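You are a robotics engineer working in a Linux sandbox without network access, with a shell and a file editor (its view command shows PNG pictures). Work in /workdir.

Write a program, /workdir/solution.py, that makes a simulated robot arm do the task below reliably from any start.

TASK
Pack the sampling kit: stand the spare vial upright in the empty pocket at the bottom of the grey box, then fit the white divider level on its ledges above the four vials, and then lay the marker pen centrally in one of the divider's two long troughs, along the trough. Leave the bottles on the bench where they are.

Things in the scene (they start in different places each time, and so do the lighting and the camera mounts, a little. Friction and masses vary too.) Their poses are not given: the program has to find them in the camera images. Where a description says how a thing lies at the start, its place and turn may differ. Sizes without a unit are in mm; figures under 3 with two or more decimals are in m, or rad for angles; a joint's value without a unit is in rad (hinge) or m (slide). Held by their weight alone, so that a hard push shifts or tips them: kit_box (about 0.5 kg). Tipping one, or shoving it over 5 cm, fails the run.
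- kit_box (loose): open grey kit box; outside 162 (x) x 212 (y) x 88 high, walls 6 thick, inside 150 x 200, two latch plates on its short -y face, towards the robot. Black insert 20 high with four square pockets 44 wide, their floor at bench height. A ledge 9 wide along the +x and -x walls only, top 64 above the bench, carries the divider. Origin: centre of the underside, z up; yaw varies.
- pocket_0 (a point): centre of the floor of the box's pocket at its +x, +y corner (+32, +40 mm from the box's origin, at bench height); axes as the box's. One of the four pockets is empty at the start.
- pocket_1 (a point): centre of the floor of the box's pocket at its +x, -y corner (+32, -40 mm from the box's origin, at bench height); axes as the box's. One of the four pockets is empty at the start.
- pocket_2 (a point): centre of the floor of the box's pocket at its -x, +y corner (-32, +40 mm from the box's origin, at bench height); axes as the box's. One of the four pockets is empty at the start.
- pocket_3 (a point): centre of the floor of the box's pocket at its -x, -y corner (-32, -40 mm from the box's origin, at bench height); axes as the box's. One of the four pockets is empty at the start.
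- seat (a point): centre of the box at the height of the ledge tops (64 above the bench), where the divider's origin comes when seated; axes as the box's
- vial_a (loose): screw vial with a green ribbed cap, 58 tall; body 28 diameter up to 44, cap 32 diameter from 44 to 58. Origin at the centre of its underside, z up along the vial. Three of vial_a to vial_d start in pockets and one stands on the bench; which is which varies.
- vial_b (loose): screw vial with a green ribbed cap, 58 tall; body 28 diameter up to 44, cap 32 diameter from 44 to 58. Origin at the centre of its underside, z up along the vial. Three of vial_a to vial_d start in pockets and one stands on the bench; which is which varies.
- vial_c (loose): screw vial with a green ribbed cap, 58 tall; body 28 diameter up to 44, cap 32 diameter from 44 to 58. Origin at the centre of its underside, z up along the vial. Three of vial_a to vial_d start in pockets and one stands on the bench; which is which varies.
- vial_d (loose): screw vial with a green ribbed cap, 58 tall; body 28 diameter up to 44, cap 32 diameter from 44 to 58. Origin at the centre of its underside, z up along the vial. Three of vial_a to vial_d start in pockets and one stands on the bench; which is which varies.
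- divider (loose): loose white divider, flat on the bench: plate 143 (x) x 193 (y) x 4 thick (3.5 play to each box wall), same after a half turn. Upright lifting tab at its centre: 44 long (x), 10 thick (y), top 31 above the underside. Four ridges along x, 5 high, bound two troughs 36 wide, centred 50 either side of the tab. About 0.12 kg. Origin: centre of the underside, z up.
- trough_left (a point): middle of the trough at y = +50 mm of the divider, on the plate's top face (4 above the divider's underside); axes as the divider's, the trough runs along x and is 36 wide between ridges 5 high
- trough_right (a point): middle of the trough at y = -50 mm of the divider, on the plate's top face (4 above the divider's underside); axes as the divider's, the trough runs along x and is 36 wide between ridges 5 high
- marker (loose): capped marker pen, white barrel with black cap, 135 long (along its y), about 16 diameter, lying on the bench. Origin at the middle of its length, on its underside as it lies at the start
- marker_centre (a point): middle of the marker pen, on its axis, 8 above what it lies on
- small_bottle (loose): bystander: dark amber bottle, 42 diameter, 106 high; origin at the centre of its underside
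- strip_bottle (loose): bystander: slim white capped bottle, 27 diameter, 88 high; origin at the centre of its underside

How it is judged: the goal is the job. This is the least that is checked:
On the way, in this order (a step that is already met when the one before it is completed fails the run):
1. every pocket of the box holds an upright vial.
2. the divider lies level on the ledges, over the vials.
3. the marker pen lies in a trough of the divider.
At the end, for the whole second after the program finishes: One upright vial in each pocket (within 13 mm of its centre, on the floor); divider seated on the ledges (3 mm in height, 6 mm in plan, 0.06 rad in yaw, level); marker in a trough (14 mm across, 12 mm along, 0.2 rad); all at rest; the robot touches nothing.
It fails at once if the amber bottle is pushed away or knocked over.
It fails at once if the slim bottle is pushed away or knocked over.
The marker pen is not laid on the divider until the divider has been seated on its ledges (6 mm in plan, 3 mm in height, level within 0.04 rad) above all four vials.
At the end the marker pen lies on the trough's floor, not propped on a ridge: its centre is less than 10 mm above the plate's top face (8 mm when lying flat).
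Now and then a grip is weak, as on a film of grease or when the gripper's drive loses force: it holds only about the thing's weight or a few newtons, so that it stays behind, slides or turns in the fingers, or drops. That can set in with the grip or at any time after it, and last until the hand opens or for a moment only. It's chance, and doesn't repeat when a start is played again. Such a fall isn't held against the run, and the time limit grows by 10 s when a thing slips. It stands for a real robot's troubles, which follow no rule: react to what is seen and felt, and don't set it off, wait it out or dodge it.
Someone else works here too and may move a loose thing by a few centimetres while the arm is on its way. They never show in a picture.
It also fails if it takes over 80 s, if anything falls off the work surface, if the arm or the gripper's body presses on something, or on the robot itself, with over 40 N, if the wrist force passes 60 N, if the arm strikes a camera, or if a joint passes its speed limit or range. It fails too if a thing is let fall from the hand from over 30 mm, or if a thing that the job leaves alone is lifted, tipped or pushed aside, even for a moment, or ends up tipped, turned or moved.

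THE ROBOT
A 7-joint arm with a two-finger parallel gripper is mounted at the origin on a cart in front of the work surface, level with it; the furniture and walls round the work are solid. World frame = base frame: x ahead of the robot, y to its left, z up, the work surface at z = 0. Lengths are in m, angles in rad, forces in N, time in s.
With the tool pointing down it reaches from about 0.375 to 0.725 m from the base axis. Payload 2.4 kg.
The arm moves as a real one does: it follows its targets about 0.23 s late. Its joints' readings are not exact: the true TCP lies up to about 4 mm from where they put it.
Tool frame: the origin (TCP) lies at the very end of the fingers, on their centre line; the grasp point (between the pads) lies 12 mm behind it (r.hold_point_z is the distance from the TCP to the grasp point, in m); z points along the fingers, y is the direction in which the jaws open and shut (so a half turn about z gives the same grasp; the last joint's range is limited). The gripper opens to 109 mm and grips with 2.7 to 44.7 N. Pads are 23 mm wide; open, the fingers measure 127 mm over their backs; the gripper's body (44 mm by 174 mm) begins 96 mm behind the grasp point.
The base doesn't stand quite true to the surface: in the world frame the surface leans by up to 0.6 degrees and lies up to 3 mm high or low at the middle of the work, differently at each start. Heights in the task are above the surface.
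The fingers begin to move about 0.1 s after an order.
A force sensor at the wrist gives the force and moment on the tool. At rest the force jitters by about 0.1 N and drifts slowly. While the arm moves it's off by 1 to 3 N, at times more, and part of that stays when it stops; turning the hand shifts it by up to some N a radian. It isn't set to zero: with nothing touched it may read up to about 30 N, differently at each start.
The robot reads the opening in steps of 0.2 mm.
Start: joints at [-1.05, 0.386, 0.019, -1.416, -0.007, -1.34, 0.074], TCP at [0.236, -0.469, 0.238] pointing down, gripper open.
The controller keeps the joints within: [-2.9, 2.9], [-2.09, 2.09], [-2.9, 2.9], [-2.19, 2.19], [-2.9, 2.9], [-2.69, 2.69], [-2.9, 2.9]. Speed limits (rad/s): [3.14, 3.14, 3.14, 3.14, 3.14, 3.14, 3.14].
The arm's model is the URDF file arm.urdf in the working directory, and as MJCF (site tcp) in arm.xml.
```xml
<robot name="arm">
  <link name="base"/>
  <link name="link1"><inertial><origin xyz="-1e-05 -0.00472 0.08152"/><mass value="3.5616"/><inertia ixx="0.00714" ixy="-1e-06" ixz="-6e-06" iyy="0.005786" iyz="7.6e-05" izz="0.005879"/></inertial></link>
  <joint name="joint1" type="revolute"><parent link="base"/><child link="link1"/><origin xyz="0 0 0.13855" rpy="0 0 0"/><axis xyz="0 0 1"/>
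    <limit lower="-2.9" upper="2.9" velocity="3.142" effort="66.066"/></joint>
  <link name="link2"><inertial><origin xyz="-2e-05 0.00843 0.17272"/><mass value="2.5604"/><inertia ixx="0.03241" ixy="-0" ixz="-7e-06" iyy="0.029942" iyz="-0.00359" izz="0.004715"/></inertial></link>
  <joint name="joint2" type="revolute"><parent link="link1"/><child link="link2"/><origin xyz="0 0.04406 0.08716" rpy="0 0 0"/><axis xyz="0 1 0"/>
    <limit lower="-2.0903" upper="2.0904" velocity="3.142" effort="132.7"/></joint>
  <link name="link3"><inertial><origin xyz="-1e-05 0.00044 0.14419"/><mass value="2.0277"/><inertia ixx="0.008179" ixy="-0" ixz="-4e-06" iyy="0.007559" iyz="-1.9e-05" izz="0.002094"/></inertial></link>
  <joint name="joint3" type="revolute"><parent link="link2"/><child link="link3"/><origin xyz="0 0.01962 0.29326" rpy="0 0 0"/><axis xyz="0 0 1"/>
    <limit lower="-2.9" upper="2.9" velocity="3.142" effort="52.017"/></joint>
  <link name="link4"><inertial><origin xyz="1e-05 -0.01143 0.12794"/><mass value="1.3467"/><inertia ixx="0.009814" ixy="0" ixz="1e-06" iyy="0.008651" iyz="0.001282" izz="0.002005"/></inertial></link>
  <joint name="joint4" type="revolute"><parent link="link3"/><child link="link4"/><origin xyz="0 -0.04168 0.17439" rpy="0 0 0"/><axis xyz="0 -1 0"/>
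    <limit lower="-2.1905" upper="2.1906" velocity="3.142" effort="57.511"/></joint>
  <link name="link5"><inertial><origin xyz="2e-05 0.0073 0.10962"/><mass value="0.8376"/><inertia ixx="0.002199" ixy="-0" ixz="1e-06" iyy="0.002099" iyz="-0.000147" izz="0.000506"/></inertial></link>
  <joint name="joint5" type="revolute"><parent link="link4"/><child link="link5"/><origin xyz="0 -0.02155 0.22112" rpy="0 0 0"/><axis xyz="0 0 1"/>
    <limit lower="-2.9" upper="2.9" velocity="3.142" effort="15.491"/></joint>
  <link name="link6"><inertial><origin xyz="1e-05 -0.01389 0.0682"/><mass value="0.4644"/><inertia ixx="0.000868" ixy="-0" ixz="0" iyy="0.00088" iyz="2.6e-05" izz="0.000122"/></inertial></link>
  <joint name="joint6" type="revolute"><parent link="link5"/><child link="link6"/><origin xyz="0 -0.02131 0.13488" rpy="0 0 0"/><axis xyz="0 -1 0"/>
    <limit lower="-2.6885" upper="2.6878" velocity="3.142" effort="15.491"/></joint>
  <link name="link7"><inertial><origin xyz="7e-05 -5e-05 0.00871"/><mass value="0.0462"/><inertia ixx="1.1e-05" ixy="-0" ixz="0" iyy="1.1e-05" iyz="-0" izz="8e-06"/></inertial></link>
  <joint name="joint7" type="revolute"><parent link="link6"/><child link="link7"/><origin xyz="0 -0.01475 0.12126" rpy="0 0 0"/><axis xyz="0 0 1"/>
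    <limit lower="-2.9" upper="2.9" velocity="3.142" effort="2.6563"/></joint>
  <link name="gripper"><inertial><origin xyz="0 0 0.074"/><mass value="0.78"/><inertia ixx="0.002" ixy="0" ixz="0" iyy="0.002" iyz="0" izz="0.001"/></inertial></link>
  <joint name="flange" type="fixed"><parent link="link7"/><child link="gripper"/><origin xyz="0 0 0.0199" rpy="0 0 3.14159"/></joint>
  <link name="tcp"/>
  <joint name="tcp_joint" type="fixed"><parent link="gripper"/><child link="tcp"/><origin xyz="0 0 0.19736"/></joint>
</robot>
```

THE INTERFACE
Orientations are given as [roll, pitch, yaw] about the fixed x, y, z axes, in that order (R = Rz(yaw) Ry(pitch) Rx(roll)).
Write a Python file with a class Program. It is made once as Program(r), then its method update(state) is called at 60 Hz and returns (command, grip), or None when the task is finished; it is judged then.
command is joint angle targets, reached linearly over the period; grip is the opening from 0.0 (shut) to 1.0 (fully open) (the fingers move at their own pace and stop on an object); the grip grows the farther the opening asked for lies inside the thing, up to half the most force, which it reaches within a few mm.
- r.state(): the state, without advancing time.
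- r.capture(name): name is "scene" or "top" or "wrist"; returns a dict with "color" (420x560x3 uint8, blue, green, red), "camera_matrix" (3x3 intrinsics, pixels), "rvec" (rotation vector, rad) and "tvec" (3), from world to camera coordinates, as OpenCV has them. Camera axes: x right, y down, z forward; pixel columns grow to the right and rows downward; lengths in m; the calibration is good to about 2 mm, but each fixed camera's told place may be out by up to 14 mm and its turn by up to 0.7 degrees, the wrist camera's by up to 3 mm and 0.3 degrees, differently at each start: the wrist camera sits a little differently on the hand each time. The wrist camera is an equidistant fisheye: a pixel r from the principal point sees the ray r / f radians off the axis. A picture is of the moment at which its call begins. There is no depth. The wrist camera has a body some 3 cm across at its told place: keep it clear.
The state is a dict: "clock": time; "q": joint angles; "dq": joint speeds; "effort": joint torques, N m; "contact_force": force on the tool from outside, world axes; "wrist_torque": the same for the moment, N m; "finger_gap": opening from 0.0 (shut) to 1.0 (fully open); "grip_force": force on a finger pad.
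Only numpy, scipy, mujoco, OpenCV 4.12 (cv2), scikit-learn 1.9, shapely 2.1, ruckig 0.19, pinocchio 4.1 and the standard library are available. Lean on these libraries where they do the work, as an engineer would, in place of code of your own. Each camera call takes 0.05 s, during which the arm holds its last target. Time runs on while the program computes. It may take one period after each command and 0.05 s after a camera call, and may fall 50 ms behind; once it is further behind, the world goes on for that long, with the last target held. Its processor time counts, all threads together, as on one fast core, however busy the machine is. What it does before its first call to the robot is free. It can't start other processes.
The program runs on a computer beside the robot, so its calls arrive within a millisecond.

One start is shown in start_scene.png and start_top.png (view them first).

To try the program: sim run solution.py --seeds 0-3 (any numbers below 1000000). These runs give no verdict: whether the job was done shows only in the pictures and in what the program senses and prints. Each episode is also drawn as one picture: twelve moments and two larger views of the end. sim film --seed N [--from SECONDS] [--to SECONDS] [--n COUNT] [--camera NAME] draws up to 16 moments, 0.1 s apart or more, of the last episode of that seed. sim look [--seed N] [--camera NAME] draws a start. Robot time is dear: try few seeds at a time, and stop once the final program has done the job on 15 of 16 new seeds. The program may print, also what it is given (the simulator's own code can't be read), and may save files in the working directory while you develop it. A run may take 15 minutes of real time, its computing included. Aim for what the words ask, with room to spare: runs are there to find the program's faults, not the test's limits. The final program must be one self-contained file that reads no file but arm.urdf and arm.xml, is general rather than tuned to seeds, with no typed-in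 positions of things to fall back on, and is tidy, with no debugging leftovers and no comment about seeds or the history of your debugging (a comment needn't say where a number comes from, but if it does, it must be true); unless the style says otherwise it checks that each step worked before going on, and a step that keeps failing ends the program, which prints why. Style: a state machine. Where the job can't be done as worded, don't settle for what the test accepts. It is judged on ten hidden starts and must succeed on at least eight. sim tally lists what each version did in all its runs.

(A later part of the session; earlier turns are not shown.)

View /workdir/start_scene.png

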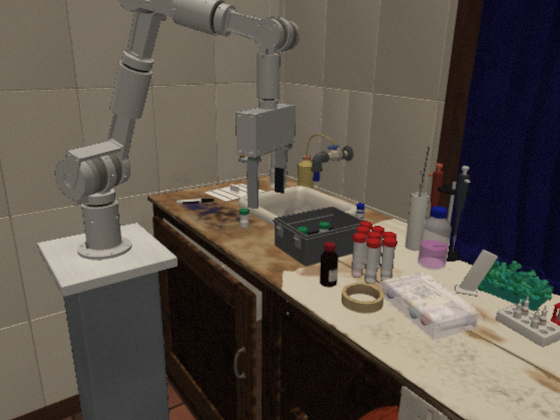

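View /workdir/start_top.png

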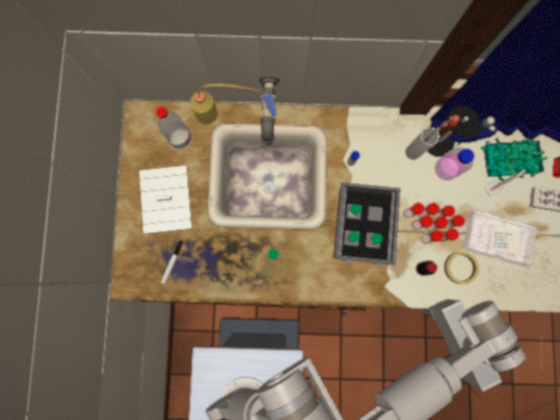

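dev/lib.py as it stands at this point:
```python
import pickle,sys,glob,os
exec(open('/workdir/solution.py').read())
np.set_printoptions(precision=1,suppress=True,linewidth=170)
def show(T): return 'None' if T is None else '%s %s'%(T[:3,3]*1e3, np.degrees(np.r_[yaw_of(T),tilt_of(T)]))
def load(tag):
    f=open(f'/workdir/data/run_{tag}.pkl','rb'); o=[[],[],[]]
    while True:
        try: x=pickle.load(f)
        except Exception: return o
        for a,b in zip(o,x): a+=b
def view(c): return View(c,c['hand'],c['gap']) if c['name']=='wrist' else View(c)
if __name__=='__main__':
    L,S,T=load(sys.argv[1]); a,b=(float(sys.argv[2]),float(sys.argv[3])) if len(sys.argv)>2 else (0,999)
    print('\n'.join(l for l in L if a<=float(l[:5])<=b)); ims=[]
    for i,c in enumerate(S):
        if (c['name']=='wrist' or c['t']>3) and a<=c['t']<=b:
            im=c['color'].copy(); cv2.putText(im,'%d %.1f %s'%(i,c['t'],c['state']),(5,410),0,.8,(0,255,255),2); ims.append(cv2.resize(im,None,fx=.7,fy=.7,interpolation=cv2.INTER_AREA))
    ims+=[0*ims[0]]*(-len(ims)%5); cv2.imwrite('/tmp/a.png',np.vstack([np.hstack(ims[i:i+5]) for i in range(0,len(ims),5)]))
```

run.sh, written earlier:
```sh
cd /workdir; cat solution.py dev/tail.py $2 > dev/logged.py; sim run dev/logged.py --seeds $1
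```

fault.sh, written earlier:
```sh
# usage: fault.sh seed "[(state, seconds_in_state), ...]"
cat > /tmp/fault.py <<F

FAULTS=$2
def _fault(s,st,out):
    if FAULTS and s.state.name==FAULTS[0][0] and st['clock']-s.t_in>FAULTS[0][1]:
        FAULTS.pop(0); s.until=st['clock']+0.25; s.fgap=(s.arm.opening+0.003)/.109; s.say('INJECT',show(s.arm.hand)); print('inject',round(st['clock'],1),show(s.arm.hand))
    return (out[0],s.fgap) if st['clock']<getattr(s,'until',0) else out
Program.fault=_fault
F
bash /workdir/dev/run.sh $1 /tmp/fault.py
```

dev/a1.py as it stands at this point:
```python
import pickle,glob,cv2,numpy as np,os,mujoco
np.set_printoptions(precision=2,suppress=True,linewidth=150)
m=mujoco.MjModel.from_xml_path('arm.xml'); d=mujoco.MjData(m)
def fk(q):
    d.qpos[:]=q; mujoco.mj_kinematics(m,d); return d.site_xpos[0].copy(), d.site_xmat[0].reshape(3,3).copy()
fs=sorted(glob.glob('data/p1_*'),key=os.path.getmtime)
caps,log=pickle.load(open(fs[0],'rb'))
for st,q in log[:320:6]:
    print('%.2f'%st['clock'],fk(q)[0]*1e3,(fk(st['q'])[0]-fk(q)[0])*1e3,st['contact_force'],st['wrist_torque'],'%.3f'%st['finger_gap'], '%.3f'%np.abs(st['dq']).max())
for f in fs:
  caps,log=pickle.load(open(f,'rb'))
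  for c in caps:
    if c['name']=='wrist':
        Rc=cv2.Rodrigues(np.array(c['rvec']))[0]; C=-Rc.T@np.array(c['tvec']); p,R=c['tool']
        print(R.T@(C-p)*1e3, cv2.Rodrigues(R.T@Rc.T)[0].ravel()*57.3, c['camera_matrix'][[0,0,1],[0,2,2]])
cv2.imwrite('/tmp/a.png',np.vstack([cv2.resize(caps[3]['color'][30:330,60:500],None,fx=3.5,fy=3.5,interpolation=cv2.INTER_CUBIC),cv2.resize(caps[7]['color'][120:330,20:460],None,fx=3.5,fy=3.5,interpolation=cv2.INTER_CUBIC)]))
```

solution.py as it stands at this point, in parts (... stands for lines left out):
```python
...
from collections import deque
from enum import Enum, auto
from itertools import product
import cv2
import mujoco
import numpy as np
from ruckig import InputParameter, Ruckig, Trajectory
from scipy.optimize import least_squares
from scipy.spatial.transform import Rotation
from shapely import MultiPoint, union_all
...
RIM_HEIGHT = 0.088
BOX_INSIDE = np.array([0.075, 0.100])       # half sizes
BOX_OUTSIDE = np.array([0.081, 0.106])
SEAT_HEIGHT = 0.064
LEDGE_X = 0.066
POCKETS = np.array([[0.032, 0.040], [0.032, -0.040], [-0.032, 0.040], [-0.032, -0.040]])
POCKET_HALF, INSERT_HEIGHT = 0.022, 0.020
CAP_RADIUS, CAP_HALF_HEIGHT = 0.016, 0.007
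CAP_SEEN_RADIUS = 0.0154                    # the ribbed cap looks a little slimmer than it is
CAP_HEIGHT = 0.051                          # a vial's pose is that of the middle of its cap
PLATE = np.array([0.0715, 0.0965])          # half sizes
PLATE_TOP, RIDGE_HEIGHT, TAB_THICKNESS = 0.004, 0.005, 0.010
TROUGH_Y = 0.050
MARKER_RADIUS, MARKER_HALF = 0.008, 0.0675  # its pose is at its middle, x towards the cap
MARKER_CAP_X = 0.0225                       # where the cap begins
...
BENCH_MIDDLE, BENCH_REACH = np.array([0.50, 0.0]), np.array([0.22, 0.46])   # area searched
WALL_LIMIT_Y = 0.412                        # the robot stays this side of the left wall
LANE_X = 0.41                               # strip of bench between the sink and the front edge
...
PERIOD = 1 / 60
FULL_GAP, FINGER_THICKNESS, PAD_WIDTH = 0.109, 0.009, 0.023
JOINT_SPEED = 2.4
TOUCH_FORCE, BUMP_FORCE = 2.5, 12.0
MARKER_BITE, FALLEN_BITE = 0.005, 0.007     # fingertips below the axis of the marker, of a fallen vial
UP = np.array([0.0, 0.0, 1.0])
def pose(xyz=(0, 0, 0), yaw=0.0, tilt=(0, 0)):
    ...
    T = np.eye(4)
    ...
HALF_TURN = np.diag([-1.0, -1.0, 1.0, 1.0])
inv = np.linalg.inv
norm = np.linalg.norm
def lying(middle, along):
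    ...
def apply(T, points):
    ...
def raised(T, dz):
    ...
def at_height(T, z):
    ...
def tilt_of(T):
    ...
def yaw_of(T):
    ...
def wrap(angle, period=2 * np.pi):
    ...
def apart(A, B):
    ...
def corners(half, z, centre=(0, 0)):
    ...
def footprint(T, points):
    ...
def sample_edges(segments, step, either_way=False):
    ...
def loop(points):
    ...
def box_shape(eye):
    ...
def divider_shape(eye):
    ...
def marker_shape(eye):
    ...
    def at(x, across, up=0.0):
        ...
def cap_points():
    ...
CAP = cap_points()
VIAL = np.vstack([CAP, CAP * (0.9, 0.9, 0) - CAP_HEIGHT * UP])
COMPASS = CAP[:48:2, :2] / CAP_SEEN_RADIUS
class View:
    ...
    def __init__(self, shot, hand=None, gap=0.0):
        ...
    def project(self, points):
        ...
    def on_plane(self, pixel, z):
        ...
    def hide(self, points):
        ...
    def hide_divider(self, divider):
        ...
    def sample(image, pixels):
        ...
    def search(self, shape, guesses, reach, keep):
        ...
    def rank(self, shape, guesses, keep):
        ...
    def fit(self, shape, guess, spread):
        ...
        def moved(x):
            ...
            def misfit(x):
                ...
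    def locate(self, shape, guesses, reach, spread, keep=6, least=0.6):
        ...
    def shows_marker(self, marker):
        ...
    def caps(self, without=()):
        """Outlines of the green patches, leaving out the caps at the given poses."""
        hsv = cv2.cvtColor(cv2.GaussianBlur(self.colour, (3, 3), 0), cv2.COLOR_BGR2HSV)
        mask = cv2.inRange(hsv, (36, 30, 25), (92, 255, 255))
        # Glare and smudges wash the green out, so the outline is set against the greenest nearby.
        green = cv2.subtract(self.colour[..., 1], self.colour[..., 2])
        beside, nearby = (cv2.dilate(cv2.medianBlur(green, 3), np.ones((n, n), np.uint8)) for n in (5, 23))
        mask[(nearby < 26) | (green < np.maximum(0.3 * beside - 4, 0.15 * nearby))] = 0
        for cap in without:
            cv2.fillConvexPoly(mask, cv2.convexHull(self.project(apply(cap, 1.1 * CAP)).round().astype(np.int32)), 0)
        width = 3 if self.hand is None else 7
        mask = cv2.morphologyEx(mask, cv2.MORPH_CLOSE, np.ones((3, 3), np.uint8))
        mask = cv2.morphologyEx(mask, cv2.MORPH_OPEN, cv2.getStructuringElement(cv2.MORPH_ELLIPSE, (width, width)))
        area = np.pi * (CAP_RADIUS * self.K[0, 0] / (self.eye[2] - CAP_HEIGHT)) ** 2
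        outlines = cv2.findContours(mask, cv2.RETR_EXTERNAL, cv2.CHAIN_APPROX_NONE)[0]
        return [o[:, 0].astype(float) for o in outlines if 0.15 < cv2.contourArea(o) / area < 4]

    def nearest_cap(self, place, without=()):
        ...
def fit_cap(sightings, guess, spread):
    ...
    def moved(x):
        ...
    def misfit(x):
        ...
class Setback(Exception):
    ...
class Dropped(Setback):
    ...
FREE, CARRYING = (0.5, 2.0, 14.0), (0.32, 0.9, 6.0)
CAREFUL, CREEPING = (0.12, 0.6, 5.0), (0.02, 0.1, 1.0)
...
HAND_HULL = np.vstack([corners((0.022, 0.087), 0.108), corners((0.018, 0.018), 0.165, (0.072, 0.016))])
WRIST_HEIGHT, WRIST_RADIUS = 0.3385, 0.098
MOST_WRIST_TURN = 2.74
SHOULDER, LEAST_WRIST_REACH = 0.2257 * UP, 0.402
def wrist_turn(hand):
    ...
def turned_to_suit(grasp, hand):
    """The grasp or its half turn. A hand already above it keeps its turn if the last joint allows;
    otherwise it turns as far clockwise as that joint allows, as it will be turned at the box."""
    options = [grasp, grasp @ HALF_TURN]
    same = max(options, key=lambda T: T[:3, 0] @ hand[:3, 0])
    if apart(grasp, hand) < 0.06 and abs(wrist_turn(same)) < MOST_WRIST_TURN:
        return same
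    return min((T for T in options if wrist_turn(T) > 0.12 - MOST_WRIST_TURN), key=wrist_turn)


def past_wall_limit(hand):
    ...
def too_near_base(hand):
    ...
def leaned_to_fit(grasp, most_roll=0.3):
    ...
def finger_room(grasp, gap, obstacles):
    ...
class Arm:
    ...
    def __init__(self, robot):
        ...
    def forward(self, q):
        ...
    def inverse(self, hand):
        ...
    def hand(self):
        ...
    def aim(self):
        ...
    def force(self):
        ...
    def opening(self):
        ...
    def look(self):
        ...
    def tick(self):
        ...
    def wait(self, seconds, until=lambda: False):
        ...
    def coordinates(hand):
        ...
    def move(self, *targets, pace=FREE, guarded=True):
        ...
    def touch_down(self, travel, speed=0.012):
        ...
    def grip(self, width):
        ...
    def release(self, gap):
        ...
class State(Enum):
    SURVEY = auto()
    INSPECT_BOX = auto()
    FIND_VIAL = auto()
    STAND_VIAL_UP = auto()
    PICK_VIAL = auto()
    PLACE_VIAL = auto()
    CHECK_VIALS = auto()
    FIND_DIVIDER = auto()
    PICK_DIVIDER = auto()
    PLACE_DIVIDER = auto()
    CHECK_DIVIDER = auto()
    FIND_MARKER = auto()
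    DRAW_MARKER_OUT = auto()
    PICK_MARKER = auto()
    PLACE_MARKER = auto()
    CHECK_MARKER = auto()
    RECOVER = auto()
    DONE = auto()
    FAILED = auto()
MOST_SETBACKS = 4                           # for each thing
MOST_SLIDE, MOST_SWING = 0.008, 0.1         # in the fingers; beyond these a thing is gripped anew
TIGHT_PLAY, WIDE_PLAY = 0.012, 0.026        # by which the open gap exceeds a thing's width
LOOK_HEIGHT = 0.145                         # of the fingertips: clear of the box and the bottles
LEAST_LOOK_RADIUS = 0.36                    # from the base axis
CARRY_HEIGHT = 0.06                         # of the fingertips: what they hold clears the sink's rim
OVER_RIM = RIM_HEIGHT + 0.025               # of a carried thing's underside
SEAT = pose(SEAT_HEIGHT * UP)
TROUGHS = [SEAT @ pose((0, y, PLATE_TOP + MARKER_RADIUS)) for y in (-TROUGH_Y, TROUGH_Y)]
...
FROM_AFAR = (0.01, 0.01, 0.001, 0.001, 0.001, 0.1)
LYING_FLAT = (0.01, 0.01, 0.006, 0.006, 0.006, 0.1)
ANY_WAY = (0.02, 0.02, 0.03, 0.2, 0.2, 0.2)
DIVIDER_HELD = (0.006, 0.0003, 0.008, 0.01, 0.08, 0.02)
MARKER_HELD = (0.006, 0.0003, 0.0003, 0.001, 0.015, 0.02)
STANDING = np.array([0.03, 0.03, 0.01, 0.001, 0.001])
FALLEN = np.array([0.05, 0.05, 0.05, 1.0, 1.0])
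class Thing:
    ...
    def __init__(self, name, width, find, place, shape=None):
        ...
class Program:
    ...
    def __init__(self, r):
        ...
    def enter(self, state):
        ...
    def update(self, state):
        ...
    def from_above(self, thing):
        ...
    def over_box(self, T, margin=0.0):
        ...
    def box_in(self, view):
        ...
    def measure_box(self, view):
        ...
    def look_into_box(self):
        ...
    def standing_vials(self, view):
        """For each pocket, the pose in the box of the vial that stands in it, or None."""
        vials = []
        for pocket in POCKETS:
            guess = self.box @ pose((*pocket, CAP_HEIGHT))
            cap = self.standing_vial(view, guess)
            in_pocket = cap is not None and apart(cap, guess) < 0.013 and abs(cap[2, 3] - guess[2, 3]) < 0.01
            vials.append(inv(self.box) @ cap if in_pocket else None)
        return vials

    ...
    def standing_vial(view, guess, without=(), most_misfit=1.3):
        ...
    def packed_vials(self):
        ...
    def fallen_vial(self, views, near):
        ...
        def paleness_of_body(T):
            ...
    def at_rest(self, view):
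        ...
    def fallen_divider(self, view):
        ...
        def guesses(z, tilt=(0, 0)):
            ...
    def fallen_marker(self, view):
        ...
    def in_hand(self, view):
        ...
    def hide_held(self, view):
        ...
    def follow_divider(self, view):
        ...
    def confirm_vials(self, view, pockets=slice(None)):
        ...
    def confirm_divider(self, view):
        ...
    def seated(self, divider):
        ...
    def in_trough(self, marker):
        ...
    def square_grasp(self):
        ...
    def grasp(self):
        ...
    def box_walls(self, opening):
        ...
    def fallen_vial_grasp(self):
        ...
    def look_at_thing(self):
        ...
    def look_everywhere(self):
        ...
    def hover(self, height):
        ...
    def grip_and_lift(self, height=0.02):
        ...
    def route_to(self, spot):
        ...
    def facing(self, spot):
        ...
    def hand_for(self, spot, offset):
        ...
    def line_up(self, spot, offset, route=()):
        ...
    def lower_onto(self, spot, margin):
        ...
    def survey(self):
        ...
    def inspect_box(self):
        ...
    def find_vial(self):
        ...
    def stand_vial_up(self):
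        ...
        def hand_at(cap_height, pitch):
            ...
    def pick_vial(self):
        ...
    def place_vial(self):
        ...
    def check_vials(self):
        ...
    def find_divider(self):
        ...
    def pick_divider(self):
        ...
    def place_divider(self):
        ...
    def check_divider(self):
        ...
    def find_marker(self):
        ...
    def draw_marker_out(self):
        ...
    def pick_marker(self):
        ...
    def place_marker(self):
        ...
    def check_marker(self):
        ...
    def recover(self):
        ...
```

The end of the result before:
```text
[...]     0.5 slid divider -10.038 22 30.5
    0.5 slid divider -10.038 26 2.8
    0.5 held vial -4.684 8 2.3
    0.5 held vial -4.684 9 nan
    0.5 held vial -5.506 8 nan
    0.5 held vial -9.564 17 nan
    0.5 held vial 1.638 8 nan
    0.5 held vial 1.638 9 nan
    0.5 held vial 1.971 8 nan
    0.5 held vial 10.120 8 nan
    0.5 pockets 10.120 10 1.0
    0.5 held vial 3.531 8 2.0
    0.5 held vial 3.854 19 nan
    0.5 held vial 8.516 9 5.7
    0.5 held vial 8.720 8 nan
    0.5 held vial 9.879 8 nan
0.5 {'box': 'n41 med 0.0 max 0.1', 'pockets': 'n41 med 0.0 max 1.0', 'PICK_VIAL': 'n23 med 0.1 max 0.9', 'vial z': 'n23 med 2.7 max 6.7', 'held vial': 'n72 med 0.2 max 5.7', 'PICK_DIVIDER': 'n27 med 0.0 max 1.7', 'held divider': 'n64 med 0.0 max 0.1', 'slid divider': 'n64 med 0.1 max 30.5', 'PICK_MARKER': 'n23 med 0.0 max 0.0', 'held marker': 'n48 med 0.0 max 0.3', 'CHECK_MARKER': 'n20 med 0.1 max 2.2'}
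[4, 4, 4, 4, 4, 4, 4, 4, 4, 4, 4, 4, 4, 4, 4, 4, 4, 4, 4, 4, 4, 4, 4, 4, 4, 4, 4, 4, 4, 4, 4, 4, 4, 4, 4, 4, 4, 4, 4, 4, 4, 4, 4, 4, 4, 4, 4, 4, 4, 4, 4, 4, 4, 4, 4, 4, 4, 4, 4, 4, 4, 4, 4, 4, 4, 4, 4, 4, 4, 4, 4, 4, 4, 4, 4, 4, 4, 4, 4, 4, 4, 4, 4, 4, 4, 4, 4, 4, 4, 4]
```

```bash
cd /workdir; python3 - <<'E'
exec(open('dev/ed.py').read())
rep("apart(grasp, hand) < 0.06","apart(grasp, hand) < 0.12")
rep("abs(cap[2, 3] - guess[2, 3]) < 0.01\n","abs(cap[2, 3] - guess[2, 3]) < 0.015\n")
rep("cap = self.standing_vial(view, guess)\n","cap = self.standing_vial(view, guess, most_misfit=2.0)\n")
E
OMP_NUM_THREADS=1 python3 dev/reg4.py | grep -E "^ .*(pockets|box|PICK|CHECK)"; bash dev/run.sh 301; bash dev/run.sh 305
```

```text
    0.5 pockets -10.038 4 1.0
    0.5 pockets 10.120 10 1.0
seed 301: ran (48.47 s, 0.63 s of it while the program computed)
  peaks : {'wrist_N': 10.69, 'joint_speed': 0.4}; upsets: ['divider was moved 23 mm at 16.1 s']
    tag -1.250
        25.2    RES vials [ 1.6 -0.1  1.5] [ 3.5  0.9 -1.1] None None
        47.1    RES seat [-0.1  0.5 -2.7] [ 0.1 -0.1  0.4]
        47.1    RES trough [ -1.5 -49.1  16.5] [-0.3  0.  -0. ]
       touch ['True 9.9/5.2', 'False 12.0/0.6', 'True 6.0/6.7', 'True 7.5/11.1', 'True 6.4/6.2'] 
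    The kit is packed.
1 run
seed 305: ran (49.14 s, 0.64 s of it while the program computed)
  peaks : {'wrist_N': 8.41, 'joint_speed': 0.45}; upsets: ['divider was moved 32 mm at 16.3 s']
    tag -10.038
        25.8    RES vials [0.9 0.6 2.1] [-1.4 -2.8  0.3] None None
        47.8    RES seat [ 0.4  0.3 -2.1] [-0.1  0.1  0.1]
        47.8    RES trough [ -1.5 -49.6  16.2] [-0.4 -0.  -0. ]
       touch ['True 8.7/4.7', 'False 12.0/0.2', 'True 5.3/5.2', 'True 6.7/8.7', 'True 6.7/7.0'] 
    The kit is packed.
1 run
```

```bash
cd /workdir; python3 - <<'E'
import sys; sys.path.insert(0,'/workdir/dev')
from lib import *
yy,xx=np.mgrid[:420,:560]; ims=[]; bad=0;n=0
for f in sorted(glob.glob('data/run_*')):
  S=load(f[9:-4])[1]
  for c,nx in zip(S,S[1:]):
    if c['state']!='CHECK_VIALS': continue
    for amp,cx,cy in ((0,0,0),(.5,230,170),(.5,330,170),(.5,280,100)):
        a=(amp*np.exp(-((xx-cx)**2+(yy-cy)**2)/2/90**2))[...,None]; v=view(dict(c,color=(c['color']*(1-a)+a*cv2.blur(c['color'],(121,121))).astype(np.uint8)))
        P=Program.__new__(Program); P.box=nx['box']; n+=1
        if any(x is None for x in P.standing_vials(v)):
            im=cv2.resize(v.colour,None,fx=2,fy=2); [cv2.polylines(im,[(o*2).astype(np.int32)],True,(0,0,255)) for o in v.caps()]; ims.append(im[100:460,360:760]); print(f,amp)
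print(n,len(ims)); ims=ims[:4] or [np.zeros((50,50,3),np.uint8)]; cv2.imwrite('/tmp/b.png',np.hstack(ims))
E
```

View /tmp/b.png

```text
data/run_-1.250.pkl 0.5
data/run_-1.250.pkl 0.5
data/run_-1.250.pkl 0.5
data/run_-10.038.pkl 0.5
data/run_-10.038.pkl 0.5
data/run_1.638.pkl 0.5
data/run_1.971.pkl 0.5
data/run_10.120.pkl 0.5
data/run_9.879.pkl 0.5
data/run_9.879.pkl 0.5
84 10
```

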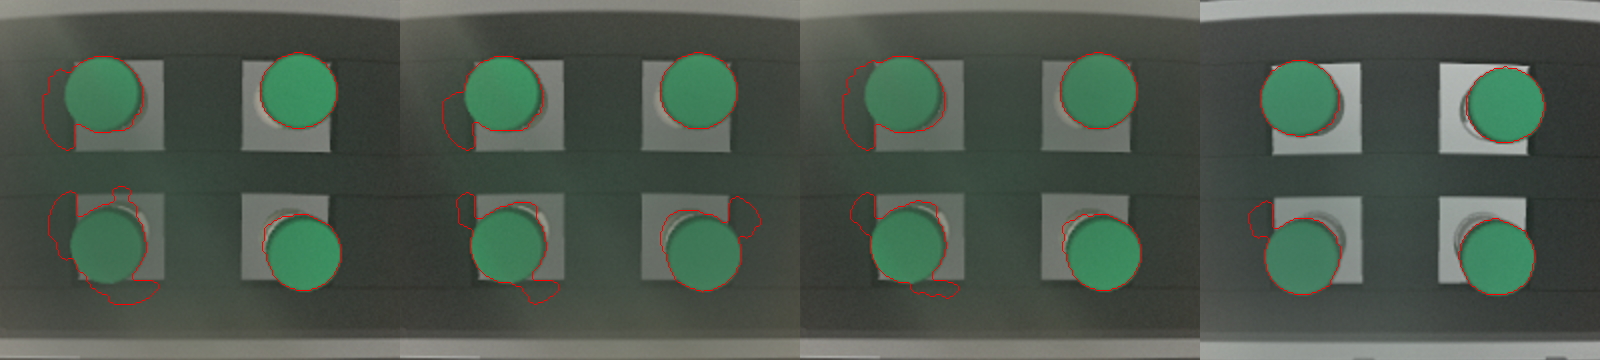

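```bash
cd /workdir; python3 - <<'E'
exec(open('dev/ed.py').read())
rep('''        beside, nearby =''','''        green = cv2.subtract(green, cv2.medianBlur(green, 121))
        beside, nearby =''')
rep("# Glare and smudges wash the green out, so the outline is set against the greenest nearby.","# Smudges on the lens fade the green and spread it about, so it is judged against its surroundings.")
E
OMP_NUM_THREADS=1 python3 dev/reg4.py | grep -v -E "^305|divider -10" | cut -c1-330; python3 -m pyflakes solution.py; awk 'length>120' solution.py; bash dev/fault.sh 19 "[('PLACE_VIAL',0.7)]"
```

```text
    0 held vial -1.250 8 4.3
0 {'box': 'n42 med 0.0 max 0.1', 'pockets': 'n42 med 0.0 max 0.0', 'PICK_VIAL': 'n23 med 0.0 max 0.0', 'vial z': 'n23 med 2.7 max 5.6', 'held vial': 'n75 med 0.3 max 4.3', 'PICK_DIVIDER': 'n25 med 0.0 max 0.0', 'held divider': 'n58 med 0.3 max 0.9', 'slid divider': 'n58 med 0.1 max 1.8', 'PICK_MARKER': 'n24 med 0.0 max 0.0', 'he
    0.35 held vial -1.250 8 nan
0.35 {'box': 'n42 med 0.0 max 0.1', 'pockets': 'n42 med 0.0 max 0.0', 'PICK_VIAL': 'n23 med 0.1 max 1.9', 'vial z': 'n23 med 2.7 max 7.2', 'held vial': 'n75 med 0.1 max 0.5', 'PICK_DIVIDER': 'n25 med 0.0 max 0.0', 'held divider': 'n58 med 0.0 max 0.1', 'slid divider': 'n58 med 0.1 max 0.5', 'PICK_MARKER': 'n24 med 0.0 max 0.1', 
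    0.5 held vial -1.250 8 2.4
0.5 {'box': 'n42 med 0.0 max 0.1', 'pockets': 'n42 med 0.0 max 0.0', 'PICK_VIAL': 'n23 med 0.1 max 1.5', 'vial z': 'n23 med 2.7 max 6.8', 'held vial': 'n75 med 0.1 max 2.4', 'PICK_DIVIDER': 'n25 med 0.0 max 0.0', 'held divider': 'n58 med 0.0 max 0.1', 'slid divider': 'n58 med 0.1 max 1.0', 'PICK_MARKER': 'n24 med 0.0 max 0.3', '
[4, 4, 4, 4, 4, 4, 4, 4, 4, 4, 4, 4, 4, 4, 4, 4, 4, 4, 4, 4, 4, 4, 4, 4, 4, 4, 4, 4, 4, 4, 4, 4, 4, 4, 4, 4, 4, 4, 4, 4, 4, 4, 4, 4, 4, 4, 4, 4, 4, 4, 4, 4, 4, 4, 4, 4, 4, 4, 4, 4, 4, 4, 4, 4, 4, 4, 4, 4, 4, 4, 4, 4, 4, 4, 4, 4, 4, 4, 4, 4, 4, 4, 4, 4, 4, 4, 4, 4, 4, 4]
seed 19: ran (79.1 s, 0.77 s of it while the program computed)
  peaks : {'wrist_N': 13.69, 'joint_speed': 0.67}
    tag -3.437
        48.6    RES vials [ 1.5 -0.2 -0.5] [-0.4  0.4 -0.9] None None
        77.8    RES seat [-0.1 -0.1 -1.9] [ 0.1 -0.2 -0. ]
        77.8    RES trough [  0.4 -50.9  13.8] [179.6   0.    0. ]
       touch ['False 30.2/0.4', 'True 11.6/15.1', 'True 10.0/6.4', 'True 9.1/4.9', 'False 12.0/0.4', 'True 6.0/6.6', 'True 14.2/6.9', 'True 5.2/6.2', 'True 10.5/6.7'] WEAK 8.3-8.5 n=15
    inject 8.2 [435.4 -49.4 105. ] [-100.3    0.    -0. ]
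    8.5 s, PLACE_VIAL: it slipped out of the fingers
    The kit is packed.
1 run
```

```bash
cd /workdir; md5sum solution.py; for r in 400-403 404-407; do sim run solution.py --seeds $r | sed 's/(forces smoothed.*limit)//' | grep -v -E "drawn|printed"; done
```

```text
1e671b141d5b02eaee493091eeb66563  solution.py
seed 400: ran (47.58 s, 0.65 s of it while the program computed)
  peaks : {'wrist_N': 10.79, 'joint_speed': 0.51}
    The kit is packed.
seed 401: ran (47.68 s, 0.65 s of it while the program computed)
  peaks : {'wrist_N': 11.17, 'joint_speed': 0.43}; upsets: ['divider was moved 19 mm at 16.1 s']
    The kit is packed.
seed 402: ran (48.48 s, 0.67 s of it while the program computed)
  peaks : {'wrist_N': 12.55, 'joint_speed': 0.55}; upsets: ['divider was moved 20 mm at 15.9 s']
    The kit is packed.
seed 403: ran (48.28 s, 0.64 s of it while the program computed)
  peaks : {'wrist_N': 12.01, 'joint_speed': 0.46}; upsets: ['vial_a was moved 28 mm at 1.5 s']
    The kit is packed.
4 run
seed 404: ran (48.15 s, 0.67 s of it while the program computed)
  peaks : {'wrist_N': 11.58, 'joint_speed': 0.5}; upsets: ['divider was moved 27 mm at 15.8 s']
    The kit is packed.
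seed 405: ran (48.63 s, 1.15 s of it while the program computed)
  peaks : {'wrist_N': 10.52, 'joint_speed': 0.42}
    The kit is packed.
seed 406: ran (46.73 s, 0.67 s of it while the program computed)
  peaks : {'wrist_N': 13.65, 'joint_speed': 0.52}
    The kit is packed.
seed 407: ran (47.66 s, 0.68 s of it while the program computed)
  peaks : {'wrist_N': 12.94, 'joint_speed': 0.51}
    The kit is packed.
4 run
```

```bash
cd /workdir; for r in 408-411 412-415; do sim run solution.py --seeds $r | sed 's/(forces smoothed.*limit)//' | grep -v -E "drawn|printed"; done; python3 - <<'E'
import cv2,glob,numpy as np
ims=[]
for s in range(400,416):
    im=cv2.imread(glob.glob(f'pics/film_*_{s}.png')[0])[675:1025,70:550].copy(); cv2.putText(im,str(s),(5,340),0,.8,(0,255,255),2); ims.append(im)
cv2.imwrite('/tmp/a.png',np.vstack([np.hstack(ims[i:i+4]) for i in range(0,16,4)]))
E
sim tally; md5sum solution.py
```

View /tmp/a.png

```text
seed 408: ran (56.13 s, 0.68 s of it while the program computed)
  peaks : {'wrist_N': 11.1, 'joint_speed': 0.56}; upsets: ['divider was moved 26 mm at 15.9 s']
    20.2 s, PICK_DIVIDER: it slipped out of the fingers
    The kit is packed.
seed 409: ran (47.34 s, 0.68 s of it while the program computed)
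  peaks : {'wrist_N': 11.17, 'joint_speed': 0.47}
    The kit is packed.
seed 410: ran (48.2 s, 1.07 s of it while the program computed)
  peaks : {'wrist_N': 12.32, 'joint_speed': 0.56}
    The kit is packed.
seed 411: ran (55.13 s, 0.66 s of it while the program computed)
  peaks : {'wrist_N': 11.4, 'joint_speed': 0.48}; upsets: ['divider was moved 29 mm at 24.3 s']
    8.9 s, PICK_VIAL: it slid in the fingers
    The kit is packed.
4 run
seed 412: ran (54.49 s, 0.78 s of it while the program computed)
  peaks : {'wrist_N': 13.49, 'joint_speed': 0.54}
    36.9 s, PICK_MARKER: it slipped out of the fingers
    The kit is packed.
seed 413: ran (47.68 s, 0.68 s of it while the program computed)
  peaks : {'wrist_N': 10.5, 'joint_speed': 0.59}; upsets: ['divider was moved 29 mm at 15.8 s']
    The kit is packed.
seed 414: ran (47.53 s, 0.68 s of it while the program computed)
  peaks : {'wrist_N': 11.42, 'joint_speed': 0.49}
    The kit is packed.
seed 415: ran (49.42 s, 0.68 s of it while the program computed)
  peaks : {'wrist_N': 9.81, 'joint_speed': 0.46}
    The kit is packed.
4 run
versions 1-16: 21 runs
version 17, dev/logged.py: 6 runs, on seeds 100-105; peak wrist force 14 N, highest fall 0 mm, largest shift of a thing to be left alone 0 mm
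version 18, dev/logged.py: 1 runs, on seeds 5; peak wrist force 4 N, highest fall 40 mm, largest shift of a thing to be left alone 0 mm
version 19, dev/logged.py: 1 runs, on seeds 5; peak wrist force 8 N, highest fall 55 mm, largest shift of a thing to be left alone 0 mm
version 20, dev/logged.py: 1 runs, on seeds 8; peak wrist force 13 N, highest fall 22 mm, largest shift of a thing to be left alone 0 mm
version 21, dev/logged.py: 1 runs, on seeds 8; peak wrist force 13 N, highest fall 20 mm, largest shift of a thing to be left alone 0 mm
version 22, solution.py: 16 runs, on seeds 200-215; peak wrist force 14 N, highest fall 1 mm, largest shift of a thing to be left alone 0 mm
version 23, dev/logged.py: 3 runs, on seeds 202,209,305; peak wrist force 12 N, highest fall 0 mm, largest shift of a thing to be left alone 0 mm
version 24, solution.py: 8 runs, on seeds 300-307; peak wrist force 13 N, highest fall 1 mm, largest shift of a thing to be left alone 0 mm
version 25, dev/logged.py: 1 runs, on seeds 301; peak wrist force 2 N, highest fall 0 mm, largest shift of a thing to be left alone 0 mm
version 26, dev/logged.py: 2 runs, on seeds 301,305; peak wrist force 11 N, highest fall 0 mm, largest shift of a thing to be left alone 0 mm
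version 27, dev/logged.py: 1 runs, on seeds 19; peak wrist force 14 N, highest fall 61 mm, largest shift of a thing to be left alone 0 mm
version 28, solution.py as it stands: 16 runs, on seeds 400-415; peak wrist force 14 N, highest fall 0 mm, largest shift of a thing to be left alone 0 mm
1e671b141d5b02eaee493091eeb66563  solution.py
```

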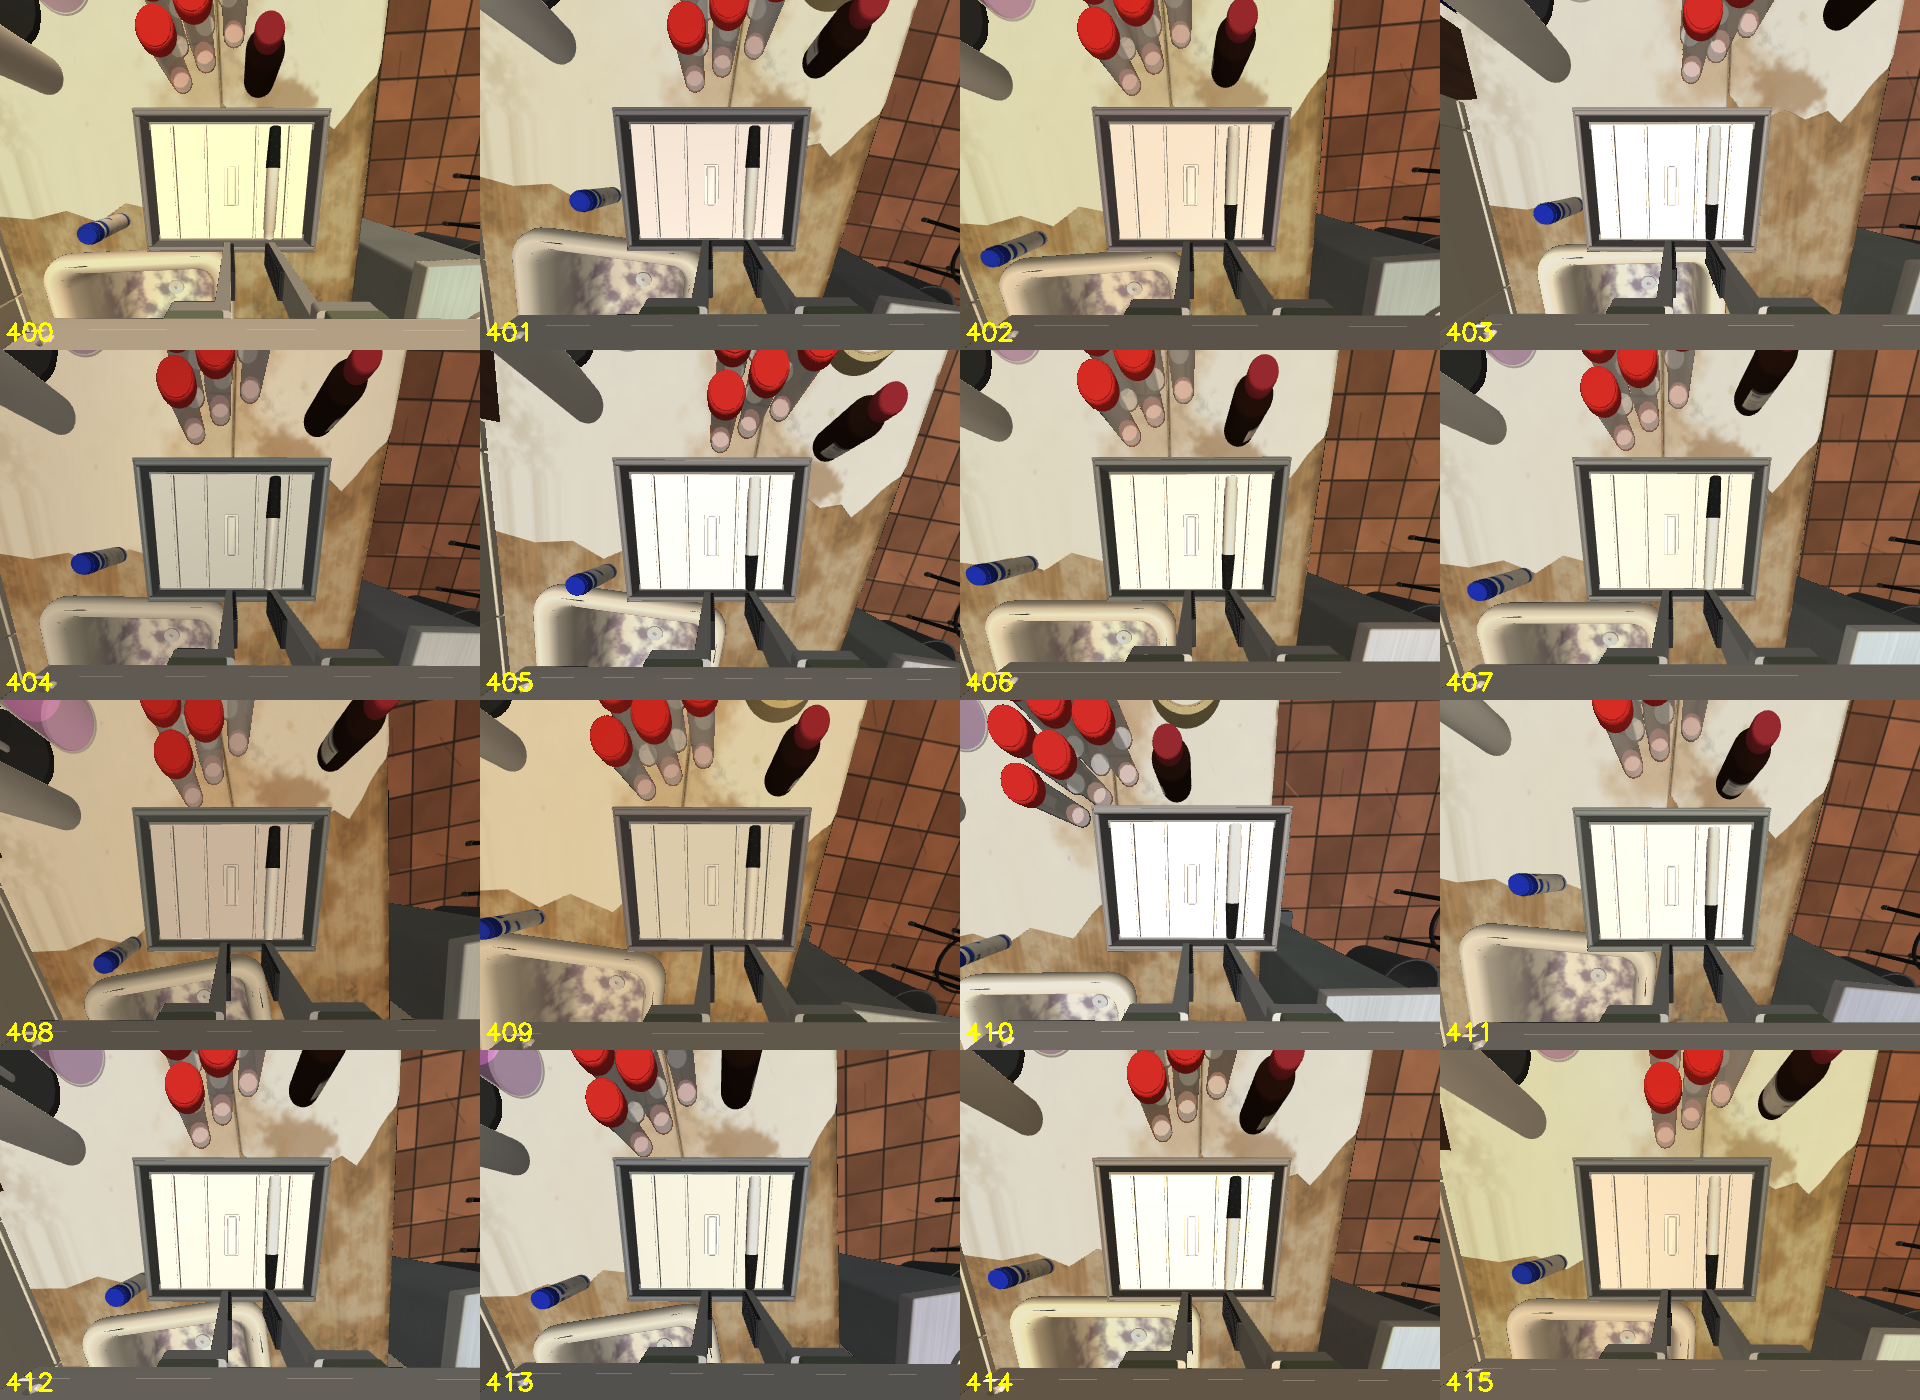

